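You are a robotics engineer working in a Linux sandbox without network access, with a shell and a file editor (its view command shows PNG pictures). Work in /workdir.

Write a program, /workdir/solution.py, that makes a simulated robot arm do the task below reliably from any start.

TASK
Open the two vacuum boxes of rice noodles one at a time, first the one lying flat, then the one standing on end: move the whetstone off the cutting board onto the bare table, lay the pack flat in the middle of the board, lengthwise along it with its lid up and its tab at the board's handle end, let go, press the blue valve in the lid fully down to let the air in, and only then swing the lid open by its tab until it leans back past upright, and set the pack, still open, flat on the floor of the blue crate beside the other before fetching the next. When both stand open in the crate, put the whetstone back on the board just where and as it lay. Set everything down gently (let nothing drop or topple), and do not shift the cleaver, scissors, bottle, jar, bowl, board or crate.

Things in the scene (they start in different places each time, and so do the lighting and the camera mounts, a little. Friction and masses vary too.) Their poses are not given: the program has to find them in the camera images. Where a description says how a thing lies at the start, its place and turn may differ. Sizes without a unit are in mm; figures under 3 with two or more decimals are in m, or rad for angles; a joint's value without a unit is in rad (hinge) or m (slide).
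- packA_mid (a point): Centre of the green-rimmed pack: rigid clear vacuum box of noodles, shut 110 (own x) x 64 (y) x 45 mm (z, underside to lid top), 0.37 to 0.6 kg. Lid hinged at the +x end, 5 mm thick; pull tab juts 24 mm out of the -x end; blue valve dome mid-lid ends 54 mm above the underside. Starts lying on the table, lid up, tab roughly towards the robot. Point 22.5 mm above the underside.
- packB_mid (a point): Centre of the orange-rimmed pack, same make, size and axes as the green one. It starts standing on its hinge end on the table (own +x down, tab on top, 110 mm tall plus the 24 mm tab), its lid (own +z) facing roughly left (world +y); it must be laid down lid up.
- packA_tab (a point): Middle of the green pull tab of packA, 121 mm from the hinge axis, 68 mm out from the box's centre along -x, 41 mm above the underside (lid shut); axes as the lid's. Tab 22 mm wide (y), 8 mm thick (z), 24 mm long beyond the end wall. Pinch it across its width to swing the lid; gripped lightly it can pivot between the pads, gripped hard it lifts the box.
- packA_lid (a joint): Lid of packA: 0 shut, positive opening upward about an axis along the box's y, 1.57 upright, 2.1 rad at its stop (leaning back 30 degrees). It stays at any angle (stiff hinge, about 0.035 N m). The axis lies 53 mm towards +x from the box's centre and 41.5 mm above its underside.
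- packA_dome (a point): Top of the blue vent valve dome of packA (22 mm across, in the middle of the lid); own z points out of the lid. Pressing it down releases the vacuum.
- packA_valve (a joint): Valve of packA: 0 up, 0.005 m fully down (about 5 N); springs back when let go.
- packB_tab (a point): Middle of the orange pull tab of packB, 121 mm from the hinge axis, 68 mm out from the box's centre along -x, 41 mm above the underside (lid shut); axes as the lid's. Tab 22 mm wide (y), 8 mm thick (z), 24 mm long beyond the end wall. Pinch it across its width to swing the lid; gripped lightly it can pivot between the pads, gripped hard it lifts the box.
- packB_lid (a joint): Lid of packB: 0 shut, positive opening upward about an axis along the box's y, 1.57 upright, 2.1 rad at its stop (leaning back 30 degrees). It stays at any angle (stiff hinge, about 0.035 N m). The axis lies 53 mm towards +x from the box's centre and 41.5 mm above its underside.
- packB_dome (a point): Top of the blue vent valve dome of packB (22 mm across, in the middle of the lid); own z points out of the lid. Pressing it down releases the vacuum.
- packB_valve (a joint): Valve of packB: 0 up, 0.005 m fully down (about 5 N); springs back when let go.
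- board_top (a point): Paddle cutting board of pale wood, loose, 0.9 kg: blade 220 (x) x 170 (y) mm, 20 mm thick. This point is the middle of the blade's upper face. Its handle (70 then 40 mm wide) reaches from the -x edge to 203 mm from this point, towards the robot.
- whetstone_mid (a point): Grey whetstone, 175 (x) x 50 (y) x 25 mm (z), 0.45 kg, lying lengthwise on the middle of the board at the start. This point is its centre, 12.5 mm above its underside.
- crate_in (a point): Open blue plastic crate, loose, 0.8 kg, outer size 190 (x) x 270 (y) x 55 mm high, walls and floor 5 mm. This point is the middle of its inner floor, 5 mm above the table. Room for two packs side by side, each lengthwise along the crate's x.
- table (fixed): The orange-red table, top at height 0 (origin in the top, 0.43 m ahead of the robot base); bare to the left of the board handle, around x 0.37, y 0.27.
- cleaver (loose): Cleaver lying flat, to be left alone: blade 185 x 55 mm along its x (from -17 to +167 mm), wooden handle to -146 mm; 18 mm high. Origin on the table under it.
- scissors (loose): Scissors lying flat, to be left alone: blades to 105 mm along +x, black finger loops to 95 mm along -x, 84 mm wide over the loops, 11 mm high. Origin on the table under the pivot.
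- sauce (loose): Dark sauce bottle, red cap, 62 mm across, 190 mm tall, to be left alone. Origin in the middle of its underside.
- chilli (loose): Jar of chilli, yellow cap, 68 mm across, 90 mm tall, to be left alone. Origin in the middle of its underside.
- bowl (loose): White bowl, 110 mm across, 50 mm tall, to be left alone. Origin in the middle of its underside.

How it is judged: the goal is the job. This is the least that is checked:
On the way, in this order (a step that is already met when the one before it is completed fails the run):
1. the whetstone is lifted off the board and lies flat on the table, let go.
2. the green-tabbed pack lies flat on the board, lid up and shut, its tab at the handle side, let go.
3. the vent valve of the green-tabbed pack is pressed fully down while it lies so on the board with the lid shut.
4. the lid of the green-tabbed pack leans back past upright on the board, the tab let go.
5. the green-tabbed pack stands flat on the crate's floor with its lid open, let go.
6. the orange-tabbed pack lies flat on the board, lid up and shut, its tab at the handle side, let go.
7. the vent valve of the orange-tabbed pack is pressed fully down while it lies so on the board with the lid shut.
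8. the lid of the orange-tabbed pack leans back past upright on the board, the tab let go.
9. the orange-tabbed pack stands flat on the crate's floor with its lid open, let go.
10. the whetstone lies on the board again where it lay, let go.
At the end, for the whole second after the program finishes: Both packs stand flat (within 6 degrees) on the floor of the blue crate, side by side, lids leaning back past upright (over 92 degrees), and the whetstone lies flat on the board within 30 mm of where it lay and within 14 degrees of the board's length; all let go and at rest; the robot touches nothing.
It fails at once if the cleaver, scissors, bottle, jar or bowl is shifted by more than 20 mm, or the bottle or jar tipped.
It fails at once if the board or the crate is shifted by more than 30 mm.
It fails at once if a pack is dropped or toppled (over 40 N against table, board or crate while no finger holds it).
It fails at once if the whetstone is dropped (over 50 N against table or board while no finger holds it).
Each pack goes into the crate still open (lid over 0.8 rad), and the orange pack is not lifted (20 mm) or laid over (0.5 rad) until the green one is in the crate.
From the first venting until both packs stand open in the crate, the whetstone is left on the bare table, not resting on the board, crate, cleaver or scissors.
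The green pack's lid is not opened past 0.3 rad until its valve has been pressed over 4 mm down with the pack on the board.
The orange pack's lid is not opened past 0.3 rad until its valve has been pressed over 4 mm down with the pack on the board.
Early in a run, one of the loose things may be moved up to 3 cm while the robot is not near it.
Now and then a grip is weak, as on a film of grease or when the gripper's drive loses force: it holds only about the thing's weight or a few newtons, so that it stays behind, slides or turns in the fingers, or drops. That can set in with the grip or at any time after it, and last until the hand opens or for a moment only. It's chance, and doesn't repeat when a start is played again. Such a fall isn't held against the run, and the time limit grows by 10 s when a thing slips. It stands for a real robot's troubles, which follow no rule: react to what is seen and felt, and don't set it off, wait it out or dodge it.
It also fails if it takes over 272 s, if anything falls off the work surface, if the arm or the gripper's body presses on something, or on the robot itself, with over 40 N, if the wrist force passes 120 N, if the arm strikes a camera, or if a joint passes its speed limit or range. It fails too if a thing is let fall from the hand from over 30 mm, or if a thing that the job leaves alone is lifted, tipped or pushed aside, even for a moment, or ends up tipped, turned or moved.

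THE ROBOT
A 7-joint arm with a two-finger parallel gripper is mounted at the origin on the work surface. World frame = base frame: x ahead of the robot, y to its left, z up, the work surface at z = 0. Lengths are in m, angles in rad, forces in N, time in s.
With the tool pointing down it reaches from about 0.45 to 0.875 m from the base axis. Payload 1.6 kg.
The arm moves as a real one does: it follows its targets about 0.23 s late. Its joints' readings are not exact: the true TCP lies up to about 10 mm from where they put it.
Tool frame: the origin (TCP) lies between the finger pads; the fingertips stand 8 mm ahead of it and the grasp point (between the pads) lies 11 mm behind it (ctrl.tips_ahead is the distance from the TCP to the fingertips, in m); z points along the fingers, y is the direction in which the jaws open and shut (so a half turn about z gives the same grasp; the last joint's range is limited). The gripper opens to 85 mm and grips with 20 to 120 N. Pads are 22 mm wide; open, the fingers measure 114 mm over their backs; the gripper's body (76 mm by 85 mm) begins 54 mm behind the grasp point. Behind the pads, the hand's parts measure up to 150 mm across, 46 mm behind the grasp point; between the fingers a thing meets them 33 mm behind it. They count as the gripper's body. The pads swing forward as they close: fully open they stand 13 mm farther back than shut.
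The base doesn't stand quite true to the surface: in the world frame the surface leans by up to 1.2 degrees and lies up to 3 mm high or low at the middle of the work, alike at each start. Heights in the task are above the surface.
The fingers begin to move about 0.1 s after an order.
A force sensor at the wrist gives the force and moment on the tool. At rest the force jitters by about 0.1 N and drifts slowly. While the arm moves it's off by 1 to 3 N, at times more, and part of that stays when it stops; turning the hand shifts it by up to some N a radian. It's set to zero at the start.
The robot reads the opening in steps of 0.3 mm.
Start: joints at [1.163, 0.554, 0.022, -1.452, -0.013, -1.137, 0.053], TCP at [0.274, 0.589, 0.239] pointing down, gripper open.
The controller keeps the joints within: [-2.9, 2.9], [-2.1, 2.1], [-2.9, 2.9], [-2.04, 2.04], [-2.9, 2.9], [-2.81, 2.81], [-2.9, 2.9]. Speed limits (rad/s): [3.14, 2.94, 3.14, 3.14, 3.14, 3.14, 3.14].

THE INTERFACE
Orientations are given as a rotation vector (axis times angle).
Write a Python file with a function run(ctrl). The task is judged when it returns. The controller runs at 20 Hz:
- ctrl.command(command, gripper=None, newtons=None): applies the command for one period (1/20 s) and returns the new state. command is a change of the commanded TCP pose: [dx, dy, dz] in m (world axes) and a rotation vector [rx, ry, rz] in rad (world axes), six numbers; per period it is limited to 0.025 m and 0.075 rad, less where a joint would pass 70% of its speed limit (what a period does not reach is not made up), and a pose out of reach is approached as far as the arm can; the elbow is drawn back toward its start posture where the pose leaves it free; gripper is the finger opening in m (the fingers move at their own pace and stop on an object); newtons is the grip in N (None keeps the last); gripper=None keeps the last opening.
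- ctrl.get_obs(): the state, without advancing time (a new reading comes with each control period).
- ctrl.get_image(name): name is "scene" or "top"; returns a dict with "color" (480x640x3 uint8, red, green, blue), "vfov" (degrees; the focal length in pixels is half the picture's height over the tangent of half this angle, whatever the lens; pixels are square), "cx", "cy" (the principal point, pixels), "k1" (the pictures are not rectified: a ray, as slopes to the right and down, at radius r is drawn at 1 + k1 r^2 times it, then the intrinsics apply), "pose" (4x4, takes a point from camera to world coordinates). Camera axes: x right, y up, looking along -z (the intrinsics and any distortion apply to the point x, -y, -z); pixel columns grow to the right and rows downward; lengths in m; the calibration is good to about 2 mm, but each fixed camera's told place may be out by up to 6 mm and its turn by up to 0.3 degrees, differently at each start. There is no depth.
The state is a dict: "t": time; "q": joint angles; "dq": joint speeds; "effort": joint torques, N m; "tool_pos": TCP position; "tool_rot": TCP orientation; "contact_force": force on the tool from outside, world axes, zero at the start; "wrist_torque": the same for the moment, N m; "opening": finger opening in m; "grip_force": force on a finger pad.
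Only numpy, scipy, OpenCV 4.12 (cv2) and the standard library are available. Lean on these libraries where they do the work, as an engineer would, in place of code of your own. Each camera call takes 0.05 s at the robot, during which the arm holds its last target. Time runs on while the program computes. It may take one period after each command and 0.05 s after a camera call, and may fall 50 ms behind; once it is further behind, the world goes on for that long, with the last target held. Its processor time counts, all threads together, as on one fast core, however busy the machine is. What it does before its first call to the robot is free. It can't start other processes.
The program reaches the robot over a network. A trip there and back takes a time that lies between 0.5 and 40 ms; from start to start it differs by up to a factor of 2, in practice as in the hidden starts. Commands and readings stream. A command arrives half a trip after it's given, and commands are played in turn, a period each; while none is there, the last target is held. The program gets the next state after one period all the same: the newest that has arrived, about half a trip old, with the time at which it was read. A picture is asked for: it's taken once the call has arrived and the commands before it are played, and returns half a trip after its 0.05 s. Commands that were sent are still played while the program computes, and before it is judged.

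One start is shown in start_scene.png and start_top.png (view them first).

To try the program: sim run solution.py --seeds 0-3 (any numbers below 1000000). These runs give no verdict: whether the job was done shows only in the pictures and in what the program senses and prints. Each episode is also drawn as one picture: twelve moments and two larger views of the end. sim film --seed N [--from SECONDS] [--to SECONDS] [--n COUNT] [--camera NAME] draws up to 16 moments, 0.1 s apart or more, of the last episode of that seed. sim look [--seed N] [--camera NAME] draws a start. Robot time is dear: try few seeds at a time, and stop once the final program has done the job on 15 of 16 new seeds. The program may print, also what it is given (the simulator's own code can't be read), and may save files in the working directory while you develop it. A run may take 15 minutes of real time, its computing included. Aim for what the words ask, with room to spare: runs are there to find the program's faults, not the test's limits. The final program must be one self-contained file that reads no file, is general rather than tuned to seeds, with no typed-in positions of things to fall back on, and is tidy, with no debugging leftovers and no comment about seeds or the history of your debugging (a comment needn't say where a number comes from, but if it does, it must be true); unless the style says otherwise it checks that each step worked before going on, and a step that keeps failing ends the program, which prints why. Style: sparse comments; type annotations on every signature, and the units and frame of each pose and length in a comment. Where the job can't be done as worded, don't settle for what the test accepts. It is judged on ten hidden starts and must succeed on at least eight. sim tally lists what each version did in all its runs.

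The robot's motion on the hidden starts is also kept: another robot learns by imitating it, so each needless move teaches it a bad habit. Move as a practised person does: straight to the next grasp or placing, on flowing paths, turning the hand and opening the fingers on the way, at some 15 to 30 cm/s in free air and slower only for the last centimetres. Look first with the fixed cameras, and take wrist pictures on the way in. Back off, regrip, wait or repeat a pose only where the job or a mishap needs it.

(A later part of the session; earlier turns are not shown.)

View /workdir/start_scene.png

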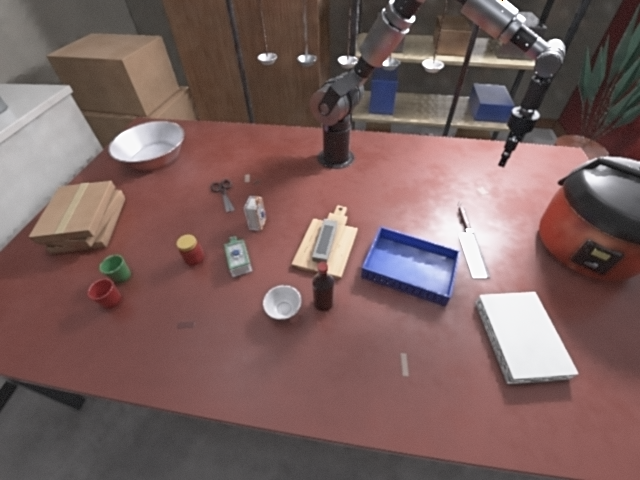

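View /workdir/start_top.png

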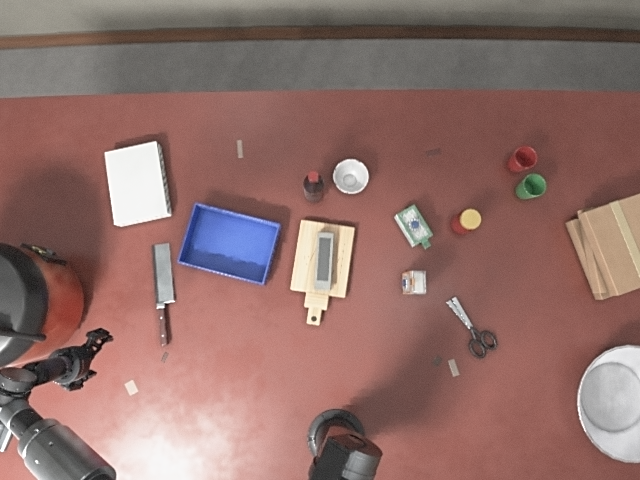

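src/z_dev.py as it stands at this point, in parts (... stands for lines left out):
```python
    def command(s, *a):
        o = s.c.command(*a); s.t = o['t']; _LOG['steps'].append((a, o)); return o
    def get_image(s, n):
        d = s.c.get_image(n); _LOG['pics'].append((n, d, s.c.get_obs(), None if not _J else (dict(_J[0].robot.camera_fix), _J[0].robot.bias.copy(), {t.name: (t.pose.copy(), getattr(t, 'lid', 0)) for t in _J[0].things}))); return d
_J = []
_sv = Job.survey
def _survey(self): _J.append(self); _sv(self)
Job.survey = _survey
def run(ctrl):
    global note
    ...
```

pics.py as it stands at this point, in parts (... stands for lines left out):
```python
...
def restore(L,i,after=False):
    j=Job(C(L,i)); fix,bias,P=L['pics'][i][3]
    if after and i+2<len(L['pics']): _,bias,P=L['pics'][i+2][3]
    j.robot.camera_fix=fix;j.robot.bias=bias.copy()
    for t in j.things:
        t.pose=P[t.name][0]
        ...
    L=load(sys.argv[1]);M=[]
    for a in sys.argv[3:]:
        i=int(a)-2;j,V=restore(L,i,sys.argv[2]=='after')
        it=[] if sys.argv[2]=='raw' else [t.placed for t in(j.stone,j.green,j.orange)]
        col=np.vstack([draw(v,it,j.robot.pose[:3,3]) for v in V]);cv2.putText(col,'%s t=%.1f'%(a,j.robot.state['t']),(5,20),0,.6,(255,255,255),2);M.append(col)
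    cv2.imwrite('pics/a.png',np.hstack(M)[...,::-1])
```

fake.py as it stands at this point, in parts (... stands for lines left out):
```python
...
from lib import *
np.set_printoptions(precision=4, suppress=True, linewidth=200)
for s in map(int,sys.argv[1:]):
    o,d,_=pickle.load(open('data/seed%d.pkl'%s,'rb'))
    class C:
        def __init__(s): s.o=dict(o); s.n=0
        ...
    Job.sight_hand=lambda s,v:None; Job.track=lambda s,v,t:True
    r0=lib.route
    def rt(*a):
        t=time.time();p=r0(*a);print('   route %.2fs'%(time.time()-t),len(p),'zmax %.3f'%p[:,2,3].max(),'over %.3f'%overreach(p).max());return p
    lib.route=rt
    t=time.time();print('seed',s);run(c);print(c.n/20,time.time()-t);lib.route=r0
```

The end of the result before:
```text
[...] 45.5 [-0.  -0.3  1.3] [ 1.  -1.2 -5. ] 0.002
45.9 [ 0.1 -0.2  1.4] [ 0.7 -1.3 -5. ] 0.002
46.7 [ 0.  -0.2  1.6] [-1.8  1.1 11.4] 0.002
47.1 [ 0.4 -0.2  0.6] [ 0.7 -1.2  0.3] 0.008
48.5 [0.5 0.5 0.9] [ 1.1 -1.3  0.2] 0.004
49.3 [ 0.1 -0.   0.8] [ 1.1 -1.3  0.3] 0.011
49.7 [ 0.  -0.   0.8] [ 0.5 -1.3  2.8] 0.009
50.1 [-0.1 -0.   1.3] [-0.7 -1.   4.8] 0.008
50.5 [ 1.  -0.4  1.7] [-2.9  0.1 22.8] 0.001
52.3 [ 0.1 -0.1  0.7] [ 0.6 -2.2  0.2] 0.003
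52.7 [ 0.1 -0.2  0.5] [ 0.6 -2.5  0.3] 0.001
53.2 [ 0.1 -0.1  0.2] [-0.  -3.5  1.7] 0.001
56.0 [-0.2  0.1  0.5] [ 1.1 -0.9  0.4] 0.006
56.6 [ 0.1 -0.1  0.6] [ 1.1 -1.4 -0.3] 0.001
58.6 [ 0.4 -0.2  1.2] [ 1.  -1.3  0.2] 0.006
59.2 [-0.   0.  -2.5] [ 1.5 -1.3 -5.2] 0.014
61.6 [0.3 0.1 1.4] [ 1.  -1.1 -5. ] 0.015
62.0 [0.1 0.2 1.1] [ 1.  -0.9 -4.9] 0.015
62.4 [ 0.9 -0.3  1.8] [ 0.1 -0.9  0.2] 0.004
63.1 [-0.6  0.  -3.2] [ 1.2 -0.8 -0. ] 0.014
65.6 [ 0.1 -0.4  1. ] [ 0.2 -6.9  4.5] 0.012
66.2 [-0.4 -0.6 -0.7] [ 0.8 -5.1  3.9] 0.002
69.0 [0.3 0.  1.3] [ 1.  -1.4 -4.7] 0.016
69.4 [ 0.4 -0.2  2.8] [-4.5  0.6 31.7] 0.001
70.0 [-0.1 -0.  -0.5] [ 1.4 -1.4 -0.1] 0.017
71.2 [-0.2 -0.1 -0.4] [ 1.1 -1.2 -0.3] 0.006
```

```bash
cd /workdir; python3 - <<'E'
s=open('src/a_vision.py').read()
s=s.replace("PLANAR, SPATIAL, FREE = (0, 1, 5), (0, 1, 2), (0, 1, 2, 3, 4, 5)  # indices into a twist\nCOARSE_TO_FINE, FINE_ONLY = (5, 4, 3, 2, 2), (3, 2, 2)\n",
"FREE = np.eye(6)  # the ways a fit may move: one unit twist a row\nSLIDE, PLANAR, SPATIAL = FREE[:2], FREE[[0, 1, 5]], FREE[:3]\n")
s=s.replace("axes: Sequence[int] = PLANAR","axes: Array = PLANAR").replace("stages: Sequence[int] = COARSE_TO_FINE","stages: Sequence[int] = (5, 4, 3, 2, 2)")
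s=s.replace("    probes = (np.eye(6) * np.repeat([0.0015, 0.004 / size], 3))[list(axes)]","    units = np.where(np.abs(axes[:, 3:]).sum(1) > 0, 0.004 / size, 0.0015)\n    probes = axes * units[:, None]")
s=s.replace("    units = probes.sum(1)\n","")
s=s.replace("""    information: Array = field(default_factory=lambda: np.zeros((3, 3)))  # inverse covariance of the axes
""","""    information: Array  # inverse covariance along the fitted axes
""")
a=s.index("def locate(");b=s.index("def headings(")
s=s[:a]+'''def score(views: Sequence[View], shape: Shape, pose: Array, radius: float = 0.004) -> float:
    """How well the model's colours match about this pose, summed over the views: 0 for no match."""
    return sum(value for view in views for value, _ in search(view, shape, [pose], radius))


def locate(views: Sequence[View], shape: Shape, spots: Array, attitudes: Sequence[Array],
           radius: float) -> Array | None:
    """Try each attitude (a pose about the origin) near each spot; the best pose as seen from the top."""
    trials = [entry for spot in spots for entry in
              search(views[0], shape, [shift([*spot, 0]) @ attitude for attitude in attitudes], radius)]
    trials = [(value + score(views[1:], shape, pose, 0.015), pose)
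              for value, pose in sorted(trials, key=lambda entry: -entry[0])[:4]]
    value, best = max(trials, key=lambda entry: entry[0], default=(0.0, np.eye(4)))
    if value <= 0.05:
        return None
    return refine(views[:1], shape, best, PLANAR if len(attitudes) > 1 else SLIDE, (), (4, 3, 2)).pose


'''+s[b:]
s=s[:s.index("STANDING =")].rstrip()+"\n"
s=s.replace("    return [turn(angle * Z) for angle","    \"\"\"Turns about z, spread evenly over the span.\"\"\"\n    return [turn(angle * Z) for angle")
s=s.replace("""    backdrop = likeness(picture, np.median(ground.image[::3, ::3][ground.visible[::3, ::3] | ~ground.visible.any()], axis=0))
    evidence = np.dstack([-0.7 * np.max(alike, axis=0)] + [a - backdrop for a in alike]) * ground.visible[..., None]
""","""    in_view = ground.image[::3, ::3][ground.visible[::3, ::3]]
    if not len(in_view):
        return []
    backdrop = likeness(picture, np.median(in_view, axis=0))
    evidence = np.dstack([-0.7 * np.max(alike, axis=0)] + [a - backdrop for a in alike])
    evidence *= ground.visible[..., None]
""")
s=s.replace("""        fringe = cv2.dilate(labels, np.ones((7, 7))).astype(bool) & ~cv2.dilate(labels, np.ones((3, 3))).astype(bool)
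""","""        fringe = (cv2.dilate(labels, np.ones((7, 7))) > 0) & (cv2.dilate(labels, np.ones((3, 3))) == 0)
""").replace("field_","region")
s=s.replace("from dataclasses import dataclass, field","from dataclasses import dataclass, field, replace")
open('src/a_vision.py','w').write(s)

s=open('src/b_robot.py').read()
a=s.index("def overreach(");b=s.index("def grasp_pose(")
s=s[:a]+'''def overreach(poses: Array) -> Array:
    """How far each tool pose lies outside the arm's comfortable range, reckoned with the elbow up.

    Wrist angles near a limit or a singularity count at 0.1 m a radian.
    """
    wrist = poses[:, :3, :3] @ WRIST + poses[:, :3, 3] - SHOULDER
    span = np.linalg.norm(wrist, axis=1)
    outward = wrist / span[:, None]
    downward = np.cross(np.cross(Z, outward), outward)
    downward /= np.linalg.norm(downward, axis=1, keepdims=True)
    dip = np.arccos(np.clip((span ** 2 + FOREARM ** 2 - UPPER_ARM ** 2) / (2 * span * FOREARM), -1, 1))
    forearm = np.cos(dip)[:, None] * outward + np.sin(dip)[:, None] * downward
    local = np.einsum("nij,ni->nj", poses[:, :3, :3], forearm)
    bend, roll = np.arccos(np.clip(local[:, 2], -1, 1)), np.arctan2(local[:, 1], local[:, 0])
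    return np.max([FOLDED - span, span - STRETCHED, 0.1 * (np.abs(roll) - 2.6), 0.1 * (0.3 - bend), 0 * span], axis=0)


'''+s[b:]
s=s.replace("FOLDED, STRETCHED = 0.485, 0.88","UPPER_ARM, FOREARM = 0.5116, 0.4172\nFOLDED, STRETCHED = 0.493, 0.88").replace("shift(0.5116 * Z)","shift(UPPER_ARM * Z)").replace("shift(0.4172 * Z)","shift(FOREARM * Z)")
s=s.replace("""    return np.array([(solid.distance(points) - balls[:, 3]).min(1) for solid in solids])""","""    return np.array([(solid.distance(points) - balls[:, 3]).min(1) for solid in solids]).reshape(-1, len(poses))""")
a=s.index("class Robot:");b=s.index("    def arm_capsules(")
s=s[:a]+'''class Robot:
    """The arm, hand and cameras, in the table frame."""

    def __init__(self, ctrl: Any) -> None:
        self.ctrl = ctrl
        self.state = ctrl.get_obs()
        # The true TCP less its reading is an affine function of x and y, learnt by a Kalman filter.
        self.bias_terms = np.zeros(9)
        self.doubt = np.diag(np.tile([0.005, 0.01, 0.01], 3) ** 2)
        self.order = self.reading  # the commanded tool pose, without the bias
        self.jaws, self.newtons = OPEN, GRIP
        self.camera_fix = {"top": np.zeros(6), "scene": np.zeros(6)}  # twists
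        self.forces = [self.force]

    @staticmethod
    def bias_basis(position: Array) -> Array:
        return np.kron(np.eye(3), [1, position[0] - 0.5, position[1]])

    def bias(self, position: Array) -> Array:
        return self.bias_basis(position) @ self.bias_terms

    @property
    def reading(self) -> Array:
        return inv(TABLE) @ shift(self.state["tool_pos"]) @ turn(self.state["tool_rot"])

    @property
    def pose(self) -> Array:
        reading = self.reading
        return shift(self.bias(reading[:3, 3])) @ reading

    @property
    def target(self) -> Array:
        return shift(self.bias(self.order[:3, 3])) @ self.order

    @property
    def force(self) -> Array:
        return np.asarray(self.state["contact_force"])

    @property
    def opening(self) -> float:
        return float(self.state["opening"])

    def usual_force(self) -> Array:
        return np.median(self.forces[-15:], axis=0)

    def step(self, target: Array | None = None) -> None:
        """One control period towards a tool pose."""
        change = np.zeros(6) if target is None else twist(self.target, target)
        change /= max(1.0, np.linalg.norm(change[:3]) / 0.024, np.linalg.norm(change[3:]) / 0.07)
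        self.order = moved(self.order, change)
        world = (change.reshape(2, 3) @ TABLE[:3, :3].T).ravel()
        self.state = self.ctrl.command(world, self.jaws, self.newtons)
        self.forces.append(self.force)

    def wait(self, seconds: float) -> None:
        for _ in range(round(seconds / PERIOD)):
            self.step()

    def halt(self, rise: float = 0.0) -> None:
        """Stop where the hand is now, taking back the lead that the target has on it."""
        here = shift(rise * Z) @ self.pose
        self.step(here)
        while np.abs(twist(self.target, here)).max() > 0.001:
            self.step(here)

    def settle(self, within: float) -> None:
        """Wait for the hand to catch up, and make up for any motion that the controller dropped."""
        goal = self.target
        for count in range(1, 60):
            error = twist(self.pose, goal)
            if np.linalg.norm(error[:3]) < within and np.linalg.norm(error[3:]) < 8 * within:
                return
            if np.linalg.norm(self.force) > BUMP:
                self.halt()
                raise Mishap("the hand bumped into something")
            if count % 18 == 0:
                self.order = self.reading
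                for pose in stroke(self.target, goal):
                    self.step(pose)
            self.step()
        raise Mishap("the arm did not get there")

    def move_fingers(self, jaws: float) -> None:
        """Order an opening and wait until the fingers reach it or stop."""
        self.jaws, history = jaws, []
        while len(history) < 30:
            self.step()
            history.append(self.opening)
            if abs(self.opening - jaws) < 0.002 or len(history) > 4 and np.ptp(history[-3:]) < 0.0005:
                return

    def correct(self, offset: Array, information: Array, noise: float) -> None:
        """Fuse a measured offset of the true TCP from its believed place; noise adds to its spread."""
        basis = self.bias_basis(self.order[:3, 3])
        information = np.linalg.solve(np.eye(3) + information * noise ** 2, information)
        self.doubt = inv(inv(self.doubt) + basis.T @ information @ basis)
        self.bias_terms += self.doubt @ basis.T @ information @ offset

'''+s[b:]
s=s.replace("def stroke(start: Array, goal: Array, leave: Array, arrive: Array, bow","def stroke(start: Array, goal: Array, leave: Array = 0 * Z, arrive: Array = 0 * Z, bow")
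s=s.replace("OPEN = 0.085\n","OPEN, GRIP, BUMP = 0.085, 35.0, 15.0  # m, N, N\n")
s=s.replace("""    return shift([x, 0, z]) @ turn(tilt * Y)""","""    return shift([x, 0, z]) @ turn(tilt * Y)""")
open('src/b_robot.py','w').write(s)
E
cat > src/c_task.py <<'E'


# ---------------------------------------------------------------- the scene

BOARD_TOP, CRATE_FLOOR = 0.020, 0.005
STANDING = shift([-0.0225, 0, 0.055]) @ turn(np.pi / 2 * Y)  # a pack on its hinge end, lid towards +x
Options = list[tuple[float, Array]]  # (cost, pose)


def note(*a): pass


class Scene:
    """Where everything is believed to be, and the looking that keeps it true."""

    def __init__(self) -> None:
        walls = [block([0.005, 0.270, 0.055], x=side * 0.0925) for side in (-1, 1)]
        walls += [block([0.190, 0.005, 0.055], y=side * 0.1325) for side in (-1, 1)]
        self.crate = Thing("crate", crate_shape(), walls)
        self.board = Thing("board", board_shape(),
                           [block([0.220, 0.170, 0.020]), block([0.093, 0.070, 0.020], x=-0.1565)])
        self.stone = Thing("whetstone", stone_shape(), [block([0.175, 0.050, 0.025])])
        self.green, self.orange = Pack("green pack", GREEN), Pack("orange pack", ORANGE)
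        self.jar = Thing("jar", round_shape((0.066, 0, 0.075, CHILLI), (0.068, 0.075, 0.090, YELLOW)),
                         [block([0.068, 0.068, 0.090], round=True)])
        self.bottle = Thing("bottle", round_shape((0.060, 0, 0.130, SAUCE), (0.045, 0.130, 0.150, SAUCE),
                                                  (0.026, 0.150, 0.172, SAUCE), (0.030, 0.172, 0.190, CAP)),
                            [block([0.066, 0.066, 0.150], round=True), block([0.040, 0.040, 0.190], round=True)])
        self.bowl = Thing("bowl", round_shape((0.060, 0, 0.010, WHITE), (0.110, 0.040, 0.050, WHITE)),
                          [block([0.110, 0.110, 0.050], round=True)])
        self.things = [self.crate, self.board, self.stone, self.green, self.orange, self.jar, self.bottle, self.bowl]

    def solids(self, *without: Thing) -> list[Solid]:
        return [solid for thing in self.things if thing not in without for solid in thing.solids]

    def level(self, point: Array) -> float:
        """Height of the surface under a point."""
        for thing, half, height in ((self.board, (0.110, 0.085), BOARD_TOP), (self.crate, (0.09, 0.13), CRATE_FLOOR)):
            if (np.abs(apply(inv(thing.pose), point)[:2]) < half).all():
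                return height
        return 0.0

    def blockers(self, thing: Thing) -> list[Placed]:
        """What may stand between a camera and this thing."""
        others = [self.bottle, self.jar, self.bowl, self.green, self.orange]
        if thing is self.board:
            others += [self.stone, self.crate]
        return [other.placed for other in others
                if other is not thing and np.linalg.norm(other.middle - thing.middle) < 0.35]

    def survey(self, robot: Robot) -> None:
        """Find everything from scratch, and bring the two cameras into agreement."""
        views = robot.look()
        found: list[Thing] = []

        def find(thing: Thing, spots: Array, attitudes: list[Array], radius: float) -> None:
            pose = locate(views, thing.shape, spots, attitudes, radius)
            if pose is None:
                raise Failure(f"the {thing.name} is not to be seen")
            thing.pose = pose
            found.append(thing)

        def spots(colour: Colour, size: float, z: float, count: int) -> Array:
            return colour_spots(views[0], colour, size, z, count, [thing.placed for thing in found])

        find(self.crate, spots(BLUE, 0.11, 0.03, 1), headings(18, np.pi), 0.06)
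        find(self.jar, spots(YELLOW, 0.034, 0.09, 3), headings(1), 0.02)
        find(self.bottle, spots(CAP, 0.016, 0.19, 6), headings(1), 0.015)
        find(self.board, spots(WOOD, 0.11, 0.02, 2), headings(13, 2.0), 0.08)
        find(self.stone, self.board.pose[None, :2, 3], [shift(BOARD_TOP * Z) @ h for h in headings(13, 2.0)], 0.05)
        find(self.bowl, spots(WHITE, 0.055, 0.05, 5), headings(1), 0.03)
        find(self.green, spots(DOME, 0.011, 0.05, 2), headings(24), 0.015)
        find(self.orange, spots(DOME, 0.008, 0.055, 3), [h @ STANDING for h in headings(20)], 0.04)
        sightings = []
        for thing in (self.crate, self.board, self.green, self.orange, self.bowl, self.bottle, self.jar):
            blockers = self.blockers(thing)
            thing.pose = refine(views[:1], *thing.placed, PLANAR, blockers, (2,)).pose
            other = refine(views[1:], *thing.placed, SLIDE, blockers).pose
            top = np.r_[thing.middle[:2], thing.outline_at(thing.pose)[:, 2].max() * 0.75]
            sightings.append((top, top + twist(thing.pose, other)[:3]))
        pixels = [views[0].project(thing.pose[:3, 3]) for thing in self.things]
        robot.register(views, sightings)
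        note('reg', robot.camera_fix)
        for thing, pixel in zip(self.things, pixels):
            thing.pose[:3, 3] = views[0].ground(pixel, thing.pose[2, 3])[0]

    def review(self, top: View, things: Iterable[Thing]) -> None:
        """Follow any of these things that has been moved, if it is in plain sight from above."""
        for thing in things:
            if top.uncovered(thing.outline_at(thing.pose)) < 0.85:
                continue
            for _, pose in search(top, thing.shape, [thing.pose], 0.04):
                if np.linalg.norm(twist(thing.pose, pose)) < 0.005:
                    continue
                blockers = self.blockers(thing)
                old = refine([top], *thing.placed, PLANAR, blockers, (2,))
                new = refine([top], thing.shape, pose, PLANAR, blockers, (4, 3, 3, 2, 2))
                note('review', thing.name, twist(thing.pose, pose)[:2], twist(thing.pose, new.pose)[[0, 1, 5]], old.misfit, new.misfit)
                if new.misfit < old.misfit - 0.02:
                    thing.pose = new.pose

    def rested(self, thing: Thing, pose: Array) -> Array | None:
        """The pose laid true on the surface below, if one of the thing's faces is nearly level."""
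        axis = np.abs(pose[2, :3]).argmax()
        up = pose[:3, axis] * np.sign(pose[2, axis])
        if up[2] < np.cos(0.13):
            return None
        pose = moved(pose, np.r_[0, 0, 0, np.cross(up, Z)])
        body = apply(pose, thing.parts[0].edges())
        return shift((self.level(body.mean(0)) - body[:, 2].min()) * Z) @ pose

    def read_lid(self, views: Sequence[View], pack: Pack) -> float:
        angles = np.arange(0, 2.11, 0.15)
        return float(angles[np.argmax([score(views, pack_shape(pack.trim, a), pack.pose) for a in angles])])

    def relocate(self, views: Sequence[View], thing: Thing) -> None:
        """Find a thing again near its last pose, however it has come to lie."""
        blockers = self.blockers(thing)
        masked = [view.masking(blockers + [self.stone.placed] * (thing is not self.stone)) for view in views]
        centre, last = thing.parts[0].pose[:3, 3], thing.pose
        leans = [0 * X, 0.45 * X, -0.45 * X, 0.45 * Y, -0.45 * Y]
        shapes = [thing.shape]
        if isinstance(thing, Pack):
            leans += [np.pi / 2 * Y, np.pi * Y, np.pi / 2 * X, -np.pi / 2 * X, 1.0 * Y]
            if thing.vented:
                shapes = [pack_shape(thing.trim, angle) for angle in (0.0, 0.7, 1.4, LID_GOAL)]

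        def worth(shape: Shape, pose: Array, radius: float) -> float:
            return score(masked, shape, pose, radius) - 0.04 * np.linalg.norm(twist(last, pose)[3:])

        trials = []
        for shape, lean in product(shapes, leans):
            attitude = turn(lean) @ shift(-centre)
            height = self.level(thing.middle) - apply(attitude, thing.parts[0].edges())[:, 2].min()
            poses = [shift([*thing.middle[:2], height]) @ h @ attitude for h in headings(24)]
            best = sorted(search(masked[0], shape, poses, 0.13), key=lambda entry: -entry[0])[:3]
            trials += [(worth(shape, pose, 0.02), shape, pose) for _, pose in best]
        results = []
        for _, shape, pose in sorted(trials, key=lambda entry: -entry[0])[:6]:
            pose = refine(masked[:1], shape, pose, PLANAR, (), (4, 3)).pose
            pose = refine(masked, shape, pose, FREE, (), (6, 5, 4, 3, 3, 2, 2)).pose
            results.append((worth(shape, pose, 0.003), shape, pose))
        value, shape, pose = max(results, key=lambda entry: entry[0], default=(0.0, thing.shape, last))
        note('relocate', thing.name, [round(r[0], 2) for r in results], pose[:3].copy())
        if value < 0.15:
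            raise Failure(f"the {thing.name} is lost from sight")
        thing.pose = pose
        if isinstance(thing, Pack) and thing.vented:
            thing.set_lid(self.read_lid(masked, thing))
            thing.pose = refine(masked, *thing.placed, FREE, (), (3, 3, 2, 2)).pose
        flat = self.rested(thing, thing.pose)
        if flat is not None:
            thing.pose = refine(masked, thing.shape, flat, PLANAR, (), (3, 2, 2)).pose
        if thing is self.stone and thing.pose[:3, 0] @ last[:3, 0] < 0:
            thing.pose = thing.pose @ turn(np.pi * Z)
        note('relocated', thing.name, flat is not None, getattr(thing, 'lid', 0), thing.pose[:3].copy())


# ---------------------------------------------------------------- the job

BARE_SPOT = np.array([0.37, 0.27])  # table frame: where the task says the table is bare
CREEP, HOVER = 0.014, 0.005  # speed of feeling for a surface, and the height at which that begins
LID_GOAL, LID_OPEN = 1.98, 1.72
DOME_TOP, VALVE_TRAVEL = 0.054, 0.005
TAB = np.array([-0.073, 0, 0.041])  # pack frame: where the shut lid's tab is pinched
TAB_WIDTH, PINCH = 0.022, 3.0  # m; N, light enough for the tab to pivot between the pads
TRIES = 5


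@dataclass
class Grasp:
    pose: Array  # of the tool, in the thing's frame
    width: float
    cost: float = 0.0


def grasps_for(thing: Thing) -> list[Grasp]:
    """Ways to hold a thing: from above its middle and, for a pack, by a corner of its tab end."""
    width, height = (0.064, 0.032) if isinstance(thing, Pack) else (0.050, 0.028)
    grasps = [Grasp(grasp_pose(x, height + 0.01 * abs(tilt), tilt, width), width, 8 * abs(x) + 0.6 * abs(tilt))
              for x, tilt in product((0, 0.01, -0.01, 0.02, -0.02), (0, 0.08, 0.16, 0.24, 0.32, -0.12, -0.24))]
    if isinstance(thing, Pack) and thing.pose[2, 2] < 0.95:
        for tilt in np.arange(-1.25, -0.5, 0.075):
            cost = 0.5 * abs(tilt + 0.8)
            grasps.append(Grasp(grasp_pose(-0.036, 0.029, tilt, width), width, cost))
            if thing.pose[2, 2] < -0.5:
                grasps.append(Grasp(grasp_pose(-0.036, 0.016, -np.pi - tilt, width), width, cost))
            for side in (-1, 1) if abs(thing.pose[2, 1]) > 0.7 else ():
                edgewise = shift(0.0225 * Z) @ turn(side * np.pi / 2 * X)
                grasps.append(Grasp(edgewise @ grasp_pose(-0.038, 0.016, tilt, 0.045), 0.045, cost))
    return grasps + [Grasp(g.pose @ turn(np.pi * Z), g.width, g.cost + 0.6) for g in grasps]


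def near(pose: Array, goal: Array, distance: float, angle: float) -> bool:
    error = twist(pose, goal)
    return bool(np.linalg.norm(error[:3]) < distance and np.linalg.norm(error[3:]) < angle
                and pose[:3, 2] @ goal[:3, 2] > np.cos(0.06))


class Job:
    def __init__(self, ctrl: Any) -> None:
        self.scene = Scene()
        self.robot = Robot(ctrl)
        self.leave = 0 * Z  # how the hand must withdraw from where it is
        self.straddled: Thing | None = None  # what stands between the open fingers
        self.unloaded = np.zeros(3)  # the force reading with nothing in the hand
        self.home = np.eye(4)  # the whetstone's first pose, in the board's frame

    # ---- seeing the hand

    def sight_hand(self, views: Sequence[View]) -> None:
        """Measure in the scene picture where the resting hand really is."""
        robot = self.robot
        fit = refine(views[1:], hand_shape(robot.opening), robot.pose, SPATIAL, [self.scene.bottle.placed],
                     (4, 3, 2, 2), 0.5)
        note('hand', robot.pose[:3, 3], robot.bias(robot.pose[:3, 3]), twist(robot.pose, fit.pose)[:3], fit.misfit, fit.seen)
        robot.correct(twist(robot.pose, fit.pose)[:3], fit.information, 0.002)

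    def track(self, views: Sequence[View], thing: Thing, axes: Array = PLANAR) -> Fit:
        """Fit a thing at the hand, starting from its believed pose."""
        clear = [view for view in views if view.uncovered(thing.outline_at(thing.pose)) > 0.5]
        blockers = self.scene.blockers(thing) + [(hand_shape(self.robot.opening), self.robot.pose)]
        fit = refine(clear, *thing.placed, axes, blockers, (4, 3, 2, 2))
        note('track', thing.name, twist(thing.pose, fit.pose)[[0, 1, 5]], fit.misfit, fit.seen, np.sqrt(np.diag(inv(fit.information))), score(clear, thing.shape, fit.pose))
        return fit

    def sight_grip(self, thing: Thing) -> None:
        """Look at the hand and at the thing centred in it; correct the hand's bias and the thing's pose."""
        robot = self.robot
        views = robot.look()
        self.sight_hand(views)
        jaw = robot.pose[:3, 1] * [1, 1, 0] / np.linalg.norm(robot.pose[:2, 1])
        along = np.cross(jaw, Z)

        def centre() -> None:
            thing.pose = shift(jaw * (jaw @ (robot.pose[:3, 3] - thing.middle))) @ thing.pose

        if abs(robot.pose[2, 1]) < 0.05:
            centre()
            fit = self.track(views, thing, np.array([[*jaw, 0, 0, 0], [*along, 0, 0, 0]]))
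            change, spread = twist(thing.pose, fit.pose)[:3], inv(fit.information).diagonal()
            robot.correct(jaw * (jaw @ change), np.outer(jaw, jaw) / spread[0], 0.0007)
            thing.pose = shift(along * (along @ change) / (1 + spread[1] / 0.008 ** 2)) @ thing.pose
            centre()
        self.scene.review(views[0], [other for other in self.scene.things
                                     if np.linalg.norm(other.middle - thing.middle) > 0.1])

    # ---- moving

    def follow(self, path: Array) -> None:
        """Move the empty hand, stopping if it meets anything."""
        robot = self.robot
        limit = max(BUMP, np.linalg.norm(robot.force) + 10)
        for pose in path:
            robot.step(pose)
            if np.linalg.norm(robot.force) > limit:
                robot.halt()
                raise Mishap("the hand bumped into something")

    def choose(self, thing: Thing, grasps: Sequence[Grasp], goals: Options, held: bool = False) -> tuple[Grasp, Array]:
        """The grasp and goal pose that cost least, given reach and room for the hand at both ends."""
        scene, balls = self.scene, hand_balls(OPEN)
        poses = np.array([grasp.pose for grasp in grasps])
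        solids = scene.solids(thing, scene.board)
        ground = scene.board.solids + [block([3, 3, 0.1], z=-0.1)]

        def trouble(place: Array) -> Array:
            hands = place @ poses
            close = [solid for solid in solids if solid.distance(place[:3, 3]) < 0.4]
            room = gaps(hands, balls, close).min(0, initial=1)
            headroom = gaps(hands, balls, ground).min(0)
            return (100 * overreach(hands) + 40 * np.maximum(0, 0.018 - room)
                    + 400 * np.maximum(0, 0.002 - room) + 400 * np.maximum(0, 0.008 - headroom))

        base = np.array([grasp.cost for grasp in grasps]) + (0 if held else trouble(thing.pose))
        least, best = 5.0, None
        for cost, goal in sorted(goals, key=lambda option: option[0]):
            if cost + base.min() >= least:
                break
            total = cost + base + trouble(goal)
            if total.min() < least:
                least, best = total.min(), (grasps[total.argmin()], goal)
        if best is None:
            raise Failure(f"there is no way to hold the {thing.name} and set it down")
        note('choose', thing.name, least, best[0].cost, np.arcsin(-best[0].pose[0, 2]), best[1][:3, 3], heading(best[1]))
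        return best

    def pick(self, thing: Thing, grasp: Grasp) -> Grasp:
        """Go to a thing and grip it. Returns the grasp as it turned out."""
        robot, scene = self.robot, self.scene
        goal = thing.pose @ grasp.pose
        robot.jaws, robot.newtons = OPEN, GRIP
        if self.straddled is thing and goal[:3, 1] @ robot.target[:3, 1] > 0.995:
            path = stroke(robot.target, goal)
        else:
            path = route(robot.target, goal, self.leave, -0.06 * goal[:3, 2], hand_balls(OPEN), scene.solids(), 0.15)
        far = np.flatnonzero(np.linalg.norm(path[:, :2, 3] - goal[:2, 3], axis=1) > 0.15)
        if len(far):
            self.follow(path[:far[-1]])
            scene.review(robot.look(["top"])[0], [thing] + [scene.board] * (thing is scene.stone))
            change, path = twist(goal, thing.pose @ grasp.pose), path[far[-1]:]
            shares = ease(np.arange(len(path)) / (0.55 * len(path)))
            path = np.array([moved(pose, share * change) for pose, share in zip(path, shares)])
        self.follow(path)
        robot.settle(0.002)
        self.unloaded = robot.usual_force()
        robot.move_fingers(grasp.width - 0.02)
        if abs(robot.opening - grasp.width) > 0.005:
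            raise Mishap(f"the fingers did not close on the {thing.name}")
        self.sight_grip(thing)
        offset = twist(grasp.pose, inv(thing.pose) @ robot.pose)[:3]
        jaw = grasp.pose[:3, 1]
        return replace(grasp, pose=shift(offset - jaw * (jaw @ offset)) @ grasp.pose)

    def carry_step(self, thing: Thing, grasp: Grasp, target: Array) -> None:
        robot = self.robot
        robot.step(target)
        if robot.opening < grasp.width - 0.008:
            thing.pose = robot.pose @ inv(grasp.pose)
            robot.halt()
            raise Mishap(f"the {thing.name} slipped out of the fingers")

    def carry(self, thing: Thing, grasp: Grasp, place: Array, lift: float) -> None:
        """Bring the held thing to just above its place, or until it touches something."""
        robot = self.robot
        start, goal = robot.target, shift(HOVER * Z) @ place @ grasp.pose
        edges = thing.outline_at(inv(grasp.pose))
        balls = np.vstack([hand_balls(grasp.width), np.c_[edges, np.zeros(len(edges))]])
        descent = lift - HOVER
        if abs(grasp.pose[0, 3]) > 0.025:  # held by one end, it could swing down: keep it high until there
            descent = max(descent, start[2, 3] + lift - goal[2, 3])
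        for pose in route(start, goal, lift * Z, descent * Z, balls, self.scene.solids(thing), max(0.08, 1.6 * descent)):
            self.carry_step(thing, grasp, pose)
            push = robot.force - self.unloaded
            under_way = np.linalg.norm(robot.pose[:3, 3] - start[:3, 3]) > 0.012
            if under_way and (push[2] > 4 or np.hypot(*push[:2]) > 7):
                note('contact', thing.name, push, robot.pose[:3, 3] - goal[:3, 3])
                robot.halt()
                return

    def press_down(self, thing: Thing, grasp: Grasp, lowest: float, newtons: float) -> None:
        robot = self.robot
        while robot.force[2] - self.unloaded[2] < newtons:
            if robot.pose[2, 3] < lowest:
                thing.pose = robot.pose @ inv(grasp.pose)
                raise Mishap(f"the {thing.name} met no surface")
            self.carry_step(thing, grasp, shift(-CREEP * PERIOD * Z) @ robot.target)
        robot.halt(0.0005)

    def regauge(self, thing: Thing, grasp: Grasp) -> Grasp:
        """Raise the held thing off what it touched, and see how it has slid or turned between the pads."""
        robot = self.robot
        for pose in stroke(robot.target, shift(0.025 * Z) @ robot.target):
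            self.carry_step(thing, grasp, pose)
        robot.wait(0.5)
        views, hand = robot.look(), robot.pose
        trials = [hand @ shift([0, 0, slide - 0.017]) @ turn(angle * Y) @ shift(0.017 * Z) @ inv(grasp.pose)
                  for angle, slide in product(np.arange(-1.6, 1.61, 0.2), (0, 0.012))]
        thing.pose = max(trials, key=lambda pose: score(views, thing.shape, pose, 0.006))
        axes = np.array([[*hand[:3, 0], 0, 0, 0], [*hand[:3, 2], 0, 0, 0], [0, 0, 0, *hand[:3, 1]]])
        for _ in range(2):
            thing.pose = self.track(views, thing, axes).pose
        note('regauge', twist(grasp.pose, inv(thing.pose) @ hand))
        return Grasp(inv(thing.pose) @ hand, grasp.width)

    def put(self, thing: Thing, grasp: Grasp, place: Array, goals: Options) -> None:
        """Set the held thing down at its place or, if it turns in the fingers, at the best of the goals."""
        robot = self.robot
        lift = 0.015 if np.linalg.norm(twist(thing.pose, place)[:3]) < 0.03 else 0.035
        for _ in range(TRIES):
            self.carry(thing, grasp, place, lift)
            goal = place @ grasp.pose
            error = twist(goal, robot.target)
            if np.hypot(*error[:2]) < 0.008 and error[2] < 0.042 and np.linalg.norm(error[3:]) < 0.1:
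                break
            print(f"The {thing.name} touched something on its way.")
            grasp, place = self.choose(thing, [self.regauge(thing, grasp)], goals, held=True)
            lift = 0.025
        else:
            raise Failure(f"the {thing.name} cannot be brought to its place")
        self.press_down(thing, grasp, goal[2, 3] - 0.015, 1.5)
        early = robot.pose[2, 3] - goal[2, 3]
        note('touch', thing.name, early)
        if early > 0.007:  # it may be standing on an edge: ease the grip and press it level
            robot.newtons = 20.0
            robot.wait(0.3)
            self.press_down(thing, grasp, goal[2, 3] - 0.015, 12.0)
            note('levelled', robot.pose[2, 3] - goal[2, 3])
        robot.move_fingers(min(OPEN, grasp.width + 0.025))
        thing.pose = place
        self.leave, self.straddled = -0.05 * goal[:3, 2], thing
        if early > 0.012:
            raise Mishap(f"the {thing.name} shifted in the fingers")
        self.sight_grip(thing)

    def transfer(self, thing: Thing, goals: Options) -> None:
        grasp, place = self.choose(thing, grasps_for(thing), goals)
        self.put(thing, self.pick(thing, grasp), place, goals)

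    def recover(self, thing: Thing) -> None:
        """Take the hand out of the cameras' way and find the thing again."""
        robot, scene = self.robot, self.scene
        robot.move_fingers(OPEN)
        robot.wait(0.3)
        robot.order, self.straddled = robot.reading, None
        bearing = np.arctan2(thing.middle[1], thing.middle[0])
        bearing += 0.5 if bearing < 0.25 else -0.6
        aside = turn(bearing * Z) @ shift([0.53, 0, 0.24]) @ turn(np.pi * X)
        away = 0.06 * Z - 0.04 * robot.target[:3, 2]
        self.follow(route(robot.target, aside, away, 0 * Z, hand_balls(OPEN), scene.solids(thing)))
        robot.wait(0.3)
        self.leave = 0 * Z
        views = robot.look()
        scene.relocate(views, thing)
        scene.review(views[0], [other for other in scene.things if other is not thing])

    def persist(self, thing: Thing, next_step: Callable[[], Callable[[], None] | None]) -> None:
        """Do whatever comes next for a thing until nothing is left, looking again after each mishap."""
        mishaps = 0
        for _ in range(4 * TRIES):
            step = next_step()
            if step is None:
                return
            try:
                step()
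            except Mishap as mishap:
                note('mishap', str(mishap))
                mishaps += 1
                if mishaps == TRIES:
                    raise Failure(f"{mishap}, after {TRIES} tries") from mishap
                print(f"Looking again: {mishap}.")
                self.recover(thing)
        raise Failure(f"the {thing.name} does not end up where it should")

    # ---- the steps

    def upright_as_reach_allows(self, hand_at: Callable[[float], Array]) -> float:
        """The least tilt of the hand, away from the robot, that is within reach."""
        tilts = np.arange(0, 0.55, 0.03)
        return float(tilts[np.maximum(overreach(np.array([hand_at(tilt) for tilt in tilts])), 0.001).argmin()])

    def vent(self, pack: Pack) -> None:
        """Press the valve with the shut fingertips until it is felt to bottom out."""
        robot = self.robot

        def on_dome(tilt: float) -> Array:
            return pack.pose @ grasp_pose(0, DOME_TOP, tilt, 0.0, 0.0)

        goal = on_dome(self.upright_as_reach_allows(on_dome))
        self.follow(stroke(robot.target, shift(0.022 * Z) @ goal, 0.03 * Z))
        robot.jaws, self.straddled = 0.0, None
        robot.wait(max(0.05, robot.opening * 3))
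        rest, sprung = robot.usual_force()[2], goal[2, 3] + 0.022
        descent = iter(stroke(robot.target, shift(0.004 * Z) @ goal))
        while robot.force[2] < rest + 7.5:
            if robot.pose[2, 3] < goal[2, 3] - 0.022:
                raise Mishap("the fingertips missed the valve")
            if robot.force[2] < rest + 1.0:
                sprung = robot.pose[2, 3]
            robot.step(next(descent, shift(-0.012 * PERIOD * Z) @ robot.target))
        bottom = robot.pose[2, 3]
        robot.halt()
        robot.wait(0.1)
        note('pressed', sprung - bottom, bottom - goal[2, 3], robot.force, robot.state['wrist_torque'])
        if sprung - bottom < 0.7 * VALVE_TRAVEL:
            raise Mishap("the valve did not give")
        pack.vented = True
        before = robot.pose
        robot.correct((goal[2, 3] - VALVE_TRAVEL - bottom) * Z, np.outer(Z, Z) * 1e8, 0.0006)
        views = robot.look()
        self.sight_hand(views)
        pack.pose = shift(twist(before, robot.pose)[:3] * [1, 1, 0]) @ pack.pose
        pack.pose = self.track(views, pack, np.array([[*pack.pose[:3, 0], 0, 0, 0]])).pose
        self.leave = 0.016 * Z

    def pinch_step(self, target: Array | None = None) -> None:
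        """One period in which the opening is trimmed to keep the pinch light."""
        robot = self.robot
        squeeze = robot.state["grip_force"]
        robot.jaws -= 0.00012 if squeeze < 1.0 else 0.00001 * (PINCH - squeeze)
        robot.jaws = max(robot.jaws, robot.opening - 0.0008)
        robot.step(target)
        note('swing', robot.jaws, robot.opening, robot.state["grip_force"], robot.force)
        if robot.opening < TAB_WIDTH - 0.0015:
            robot.halt()
            raise Mishap("the tab is not between the fingers")

    def open_lid(self, pack: Pack) -> None:
        robot = self.robot

        def on_tab(angle: float, tilt: float) -> Array:
            x, _, z = apply(lid_frame(angle), TAB)
            return pack.pose @ grasp_pose(x, z, tilt, TAB_WIDTH, 0.007)

        tilt = self.upright_as_reach_allows(lambda tilt: on_tab(pack.lid, tilt))
        goal = on_tab(pack.lid, tilt)
        if np.linalg.norm(twist(robot.target, goal)[:3]) < 0.1 and robot.opening < 0.01:
            path = stroke(robot.target, goal, self.leave, 0.028 * Z, landing=0.09)
        else:
            path = route(robot.target, goal, self.leave, 0.04 * Z, hand_balls(OPEN), self.scene.solids(pack), 0.09)
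        self.follow(path[:5])
        robot.jaws, robot.newtons, self.straddled = 0.045, 20.0, None
        self.follow(path[5:])
        robot.settle(0.0025)
        robot.move_fingers(TAB_WIDTH + 0.0007)
        for _ in range(20):
            if robot.state["grip_force"] > 1.2:
                break
            self.pinch_step()
        count = round(duration(0.125 * (LID_GOAL - pack.lid), speed=0.16) / PERIOD)
        for share in ease(np.arange(1, count + 6) / count):
            self.pinch_step(on_tab(pack.lid + share * (LID_GOAL - pack.lid), tilt + share * (0.1 - tilt)))
        robot.move_fingers(0.04)
        pack.set_lid(LID_GOAL)
        self.leave = 0.025 * Z - 0.02 * pack.pose[:3, 0]

    def parking_places(self) -> Options:
        """Whetstone poses on the bare table, clear of the crate and the board."""
        scene = self.scene
        options = np.array(list(product(np.arange(-0.06, 0.05, 0.02), np.arange(-0.02, 0.05, 0.02),
                                        np.arange(-1.2, 1.3, 0.3))))
        places = np.array([shift([*(BARE_SPOT + [dx, dy]), 0]) @ turn(yaw * Z) for dx, dy, yaw in options])
        edges = scene.stone.outline_at(np.eye(4))
        room = gaps(places, np.c_[edges, np.zeros(len(edges))], scene.crate.solids + scene.board.solids).min(0)
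        cost = (2 * np.hypot(*options[:, :2].T) + 0.1 * np.abs(options[:, 2] - heading(scene.stone.pose))
                + 30 * np.maximum(0, 0.035 - room) + 50 * overreach(places @ grasp_pose(0, 0.03, 0.32, 0.05)))
        return [(cost[i], places[i]) for i in np.argsort(cost)[:8]]

    def clear_board(self) -> None:
        scene, stone = self.scene, self.scene.stone
        first = True

        def park() -> None:
            nonlocal first
            goals = self.parking_places()
            grasp, place = self.choose(stone, grasps_for(stone), goals)
            try:
                grasp = self.pick(stone, replace(grasp))
            finally:
                if first:
                    self.home, first = inv(scene.board.pose) @ stone.pose, False
            self.put(stone, grasp, place, goals)

        def next_step() -> Callable[[], None] | None:
            parked = np.linalg.norm(stone.middle[:2] - BARE_SPOT) < 0.09 and abs(stone.pose[2, 3]) < 0.002
            return None if parked and stone.pose[2, 2] > 0.998 else park

        self.persist(stone, next_step)

    def open_pack(self, pack: Pack, side: int) -> None:
        """Take a pack by way of the board to its side of the crate: 1 for left, -1 for right."""
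        scene = self.scene

        def next_step() -> Callable[[], None] | None:
            middle = scene.board.pose @ shift(BOARD_TOP * Z)
            slot = scene.crate.pose @ shift([-0.005, side * 0.056, CRATE_FLOOR])
            # The arm cannot always turn a pack all the way at once; it may rest on the board in between.
            rests = [(0.7 + 0.2 * abs(yaw), middle @ turn(yaw * Z)) for yaw in np.arange(-2.2, 2.3, 0.1)
                     if abs(yaw) > 0.6 and not near(pack.pose, middle @ turn(yaw * Z), 0.03, 0.6)]
            if pack.lid < 0.1:
                rests += [(2.0, middle @ h @ STANDING) for h in headings(12)]
            if pack.opened and pack.lid >= LID_OPEN:
                if near(pack.pose, slot, 0.02, 0.15):
                    return None
                return lambda: self.transfer(pack, [(0.0, slot)] + [(cost + 1, pose) for cost, pose in rests])
            if not near(pack.pose, middle, 0.022, 0.15):
                return lambda: self.transfer(pack, [(0.0, middle)] + rests)
            if not pack.vented:
                return lambda: self.vent(pack)
            if pack.lid < LID_OPEN:
                return lambda: self.open_lid(pack)
            pack.opened = True
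            return next_step()

        self.persist(pack, next_step)

    def return_stone(self) -> None:
        scene, stone = self.scene, self.scene.stone

        def next_step() -> Callable[[], None] | None:
            home = scene.board.pose @ self.home
            return None if near(stone.pose, home, 0.012, 0.08) else lambda: self.transfer(stone, [(0.0, home)])

        self.persist(stone, next_step)

    def run(self) -> None:
        robot, scene = self.robot, self.scene
        scene.survey(robot)
        self.clear_board()
        self.open_pack(scene.green, 1)
        self.open_pack(scene.orange, -1)
        self.return_stone()
        self.follow(stroke(robot.target, shift(0.08 * Z) @ robot.target))
        robot.wait(0.3)


def run(ctrl: Any) -> None:
    try:
        Job(ctrl).run()
    except (Failure, Mishap) as reason:
        print(f"Stopped: {reason}.")
E
python3 - <<'E'
s=open('/workdir/src/b_robot.py').read()
s=s.replace("    width: float = 0.0  # across the jaws, along its own y\n","")
s=s.replace("""    def outline(self) -> Array:
        return np.vstack([part.edges() for part in self.parts])
""","""    def middle(self) -> Array:
        return apply(self.pose, self.parts[0].pose[:3, 3])
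""")
s=s.replace("""        return carried(self.parts, self.pose)
""","""        return carried(self.parts, self.pose)

    def outline_at(self, pose: Array) -> Array:
        return apply(pose, np.vstack([part.edges() for part in self.parts]))
""")
s=s.replace("""        super().__init__(name, Shape(), [], 0.064)
        self.trim = trim
""","""        super().__init__(name, Shape(), [])
        self.trim = trim
        self.vented = self.opened = False  # on the board
""")
s=s.replace("[block([0.110, 0.064, 0.040])] + carried","[block([0.110, 0.064, 0.045])] + carried")
open('/workdir/src/b_robot.py','w').write(s)
s=open('/workdir/src/a_vision.py').read()
s=s.replace("""    def ground(self, pixels""","""    def uncovered(self, points: Array) -> float:
        \"\"\"The share of these table-frame points that is not hidden.\"\"\"
        columns, rows = np.clip(self.project(points), 0, [639, 479]).astype(int).T
        return 1 - float(self.hidden[rows, columns].mean())

    def masking(self, things: Iterable[Placed], grow: int = 2) -> View:
        \"\"\"This view with the given things hidden too.\"\"\"
        hidden = self.hidden.copy()
        for shape, pose in things:
            window = Window(self, shape, pose, grow + 2)
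            hidden[window.area] |= window.cover(shape, pose, grow)
        return replace(self, hidden=hidden)

    def ground(self, pixels""")
s=s.replace("""    taken = view.hidden.copy()
    for shape, pose in known:
        window = Window(view, shape, pose, 6)
        taken[window.area] |= window.cover(shape, pose, 3)
""","""    taken = view.masking(known, 3).hidden
""")
open('/workdir/src/a_vision.py','w').write(s)
s=open('/workdir/src/z_dev.py').read()
s=s.replace("_J[0].robot.bias.copy()","_J[0].robot.bias_terms.copy()").replace("_J[0].things","_J[0].scene.things")
s=s.replace("_sv = Job.survey\ndef _survey(self): _J.append(self); _sv(self)\nJob.survey = _survey","_sv = Job.run\ndef _jrun(self): _J.append(self); _sv(self)\nJob.run = _jrun")
open('/workdir/src/z_dev.py','w').write(s)
s=open('/workdir/pics.py').read()
s=s.replace("j.robot.bias=bias","j.robot.bias_terms=bias").replace("j.things","j.scene.things").replace("(j.stone,j.green,j.orange)","(j.scene.stone,j.scene.green,j.scene.orange)")
open('/workdir/pics.py','w').write(s)
E
cat > fake.py <<'E'
# offline dry run: ideal arm, still pictures, to catch code and planning errors without robot time
import pickle,sys,time,numpy as np,lib
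from lib import *
np.set_printoptions(precision=3, suppress=True, linewidth=200)
Job.sight_grip=lambda s,t:None; Job.sight_hand=lambda s,v:None; Job.track=lambda s,v,t,a=None:Fit(t.pose,0,1,0); Scene.review=lambda *a:None
r0=lib.route
def rt(*a):
    t=time.time();p=r0(*a);t=time.time()-t
    if t>.08 or overreach(p).max()>.013: print('   route %.2fs'%t,len(p),'zmax %.3f'%p[:,2,3].max(),'over %.3f'%overreach(p).max())
    return p
lib.route=rt
for s in map(int,sys.argv[1:]):
    o,d,_=pickle.load(open('data/seed%d.pkl'%s,'rb'))
    class C:
        def __init__(s): s.o=dict(o); s.n=0; s.k=0
        def get_obs(s): return s.o
        def get_image(s,n): return d[n]
        def command(s,c,g,n):
            s.n+=1; s.o=dict(s.o); s.o['tool_pos']=s.o['tool_pos']+c[:3]; s.o['tool_rot']=(Rotation.from_rotvec(c[3:])*Rotation.from_rotvec(s.o['tool_rot'])).as_rotvec()
            s.o['opening']={.03:.05,.044:.064}.get(round(g,5),g); s.o['grip_force']=3.
            cr=abs(c[2]+.0007)<2e-7; pr=abs(c[2]+.0006)<2e-7
            s.k=s.k+1 if cr or pr else 0
            s.o['contact_force']=np.array([0,0,9.*(s.k>7) if cr else 2*(s.k>6)+8*(s.k>14)]); return s.o
    out=[]
    lib.note=lambda *a: out.append('%s c%.2f t%.2f y%.1f'%(a[1][:3],a[2],a[4],a[6])) if a[0]=='choose' else None
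    c=C();t=time.time();run(c);print('seed',s,c.n/20,'%.1f'%(time.time()-t),' | '.join(out))
E
sh build.sh; OMP_NUM_THREADS=1 python3 fake.py $(seq 0 15)
```

```text
seed 0 51.05 1.2 whe c0.13 t0.16 y0.0 | gre c0.00 t-0.00 y-0.4 | gre c0.04 t-0.00 y-0.2 | ora c0.98 t-0.24 y-1.1 | ora c0.00 t-0.00 y-0.4 | ora c0.04 t-0.00 y-0.2 | whe c0.10 t0.16 y-0.4
seed 1 50.15 1.3 whe c0.09 t0.08 y0.0 | gre c0.00 t-0.00 y0.1 | gre c0.04 t-0.00 y0.0 | ora c1.04 t-0.65 y1.4 | ora c0.00 t-0.00 y0.1 | ora c0.04 t-0.00 y0.0 | whe c0.05 t0.08 y0.0
   route 0.02s 69 zmax 0.100 over 0.039
   route 0.03s 88 zmax 0.127 over 0.050
seed 2 50.75 1.3 whe c0.18 t0.16 y0.6 | gre c0.00 t-0.00 y-0.2 | gre c0.04 t-0.00 y-0.2 | ora c4.91 t-0.12 y-1.0 | ora c0.00 t-0.00 y-0.2 | ora c0.04 t-0.00 y-0.2 | whe c0.10 t0.16 y-0.3
Stopped: there is no clear way for the hand.
seed 3 33.5 1.3 whe c0.12 t0.16 y0.0 | gre c0.05 t0.08 y-0.2 | gre c0.10 t0.08 y-0.1 | ora c1.60 t-0.88 y-1.5 | ora c0.14 t0.24 y-0.2
seed 4 52.7 1.5 whe c0.13 t0.16 y0.0 | gre c0.00 t-0.00 y-0.2 | gre c0.04 t-0.00 y-0.1 | ora c1.37 t-0.73 y-1.5 | ora c0.00 t-0.00 y-0.2 | ora c0.04 t-0.00 y-0.1 | whe c0.10 t0.16 y-0.3
seed 5 54.05 1.4 whe c0.12 t0.16 y0.0 | gre c0.00 t-0.00 y-0.2 | gre c0.04 t-0.00 y-0.2 | ora c1.81 t-1.25 y1.2 | ora c0.00 t-0.00 y-0.2 | ora c0.04 t-0.00 y-0.2 | whe c0.10 t0.16 y-0.3
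Stopped: there is no clear way for the hand.
seed 6 32.75 1.3 whe c0.19 t0.16 y-0.3 | gre c0.00 t-0.00 y-0.2 | gre c0.04 t-0.00 y0.0 | ora c1.61 t-0.95 y-1.4 | ora c0.00 t-0.00 y-0.2
Stopped: there is no clear way for the hand.
seed 7 27.7 1.2 whe c0.20 t0.24 y-0.3 | gre c0.05 t0.08 y-0.2 | gre c0.10 t0.08 y0.2 | ora c1.97 t-1.25 y-1.3
seed 8 52.1 1.3 whe c0.10 t0.16 y0.0 | gre c0.05 t0.08 y-0.0 | gre c0.10 t0.08 y-0.1 | ora c1.09 t-0.58 y-1.4 | ora c0.27 t0.32 y-0.0 | ora c0.10 t0.08 y-0.1 | whe c0.10 t0.16 y-0.0
Stopped: there is no clear way for the hand.
seed 9 31.25 1.3 whe c0.17 t0.16 y0.3 | gre c0.00 t-0.00 y0.1 | gre c0.04 t-0.00 y0.0 | ora c1.73 t-1.18 y1.3 | ora c0.00 t-0.00 y0.1
seed 10 52.05 1.3 whe c0.19 t0.16 y0.6 | gre c0.00 t-0.00 y-0.2 | gre c0.04 t-0.00 y-0.1 | ora c0.97 t-0.65 y-1.2 | ora c0.00 t-0.00 y-0.2 | ora c0.04 t-0.00 y-0.1 | whe c0.10 t0.16 y-0.2
seed 11 52.75 1.3 whe c0.27 t0.24 y0.0 | gre c0.00 t-0.00 y-0.3 | gre c0.04 t-0.00 y0.2 | ora c1.03 t-0.58 y-1.4 | ora c0.00 t-0.00 y-0.3 | ora c0.04 t-0.00 y0.2 | whe c0.14 t0.24 y-0.4
Stopped: there is no clear way for the hand.
seed 12 28.25 1.3 whe c0.17 t0.16 y0.0 | gre c0.00 t-0.00 y-0.4 | gre c0.04 t-0.00 y0.1 | ora c1.50 t-0.80 y-1.4
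   route 0.08s 64 zmax 0.120 over 0.000
seed 13 53.05 1.5 whe c0.13 t0.16 y0.0 | gre c0.00 t-0.00 y-0.2 | gre c0.04 t-0.00 y-0.3 | ora c1.09 t-0.80 y-1.6 | ora c0.00 t-0.00 y-0.2 | ora c0.04 t-0.00 y-0.3 | whe c0.10 t0.16 y-0.3
seed 14 51.6 1.4 whe c0.17 t0.16 y0.3 | gre c0.00 t-0.00 y0.1 | gre c0.04 t-0.00 y-0.1 | ora c1.43 t-0.73 y1.6 | ora c0.00 t-0.00 y0.1 | ora c0.04 t-0.00 y-0.1 | whe c0.10 t0.16 y0.1
   route 0.10s 70 zmax 0.115 over 0.000
seed 15 52.7 1.4 whe c0.27 t0.16 y0.3 | gre c0.00 t-0.00 y-0.3 | gre c0.04 t-0.00 y-0.2 | ora c0.95 t-0.65 y-1.2 | ora c0.00 t-0.00 y-0.3 | ora c0.04 t-0.00 y-0.2 | whe c0.10 t0.16 y-0.3
```

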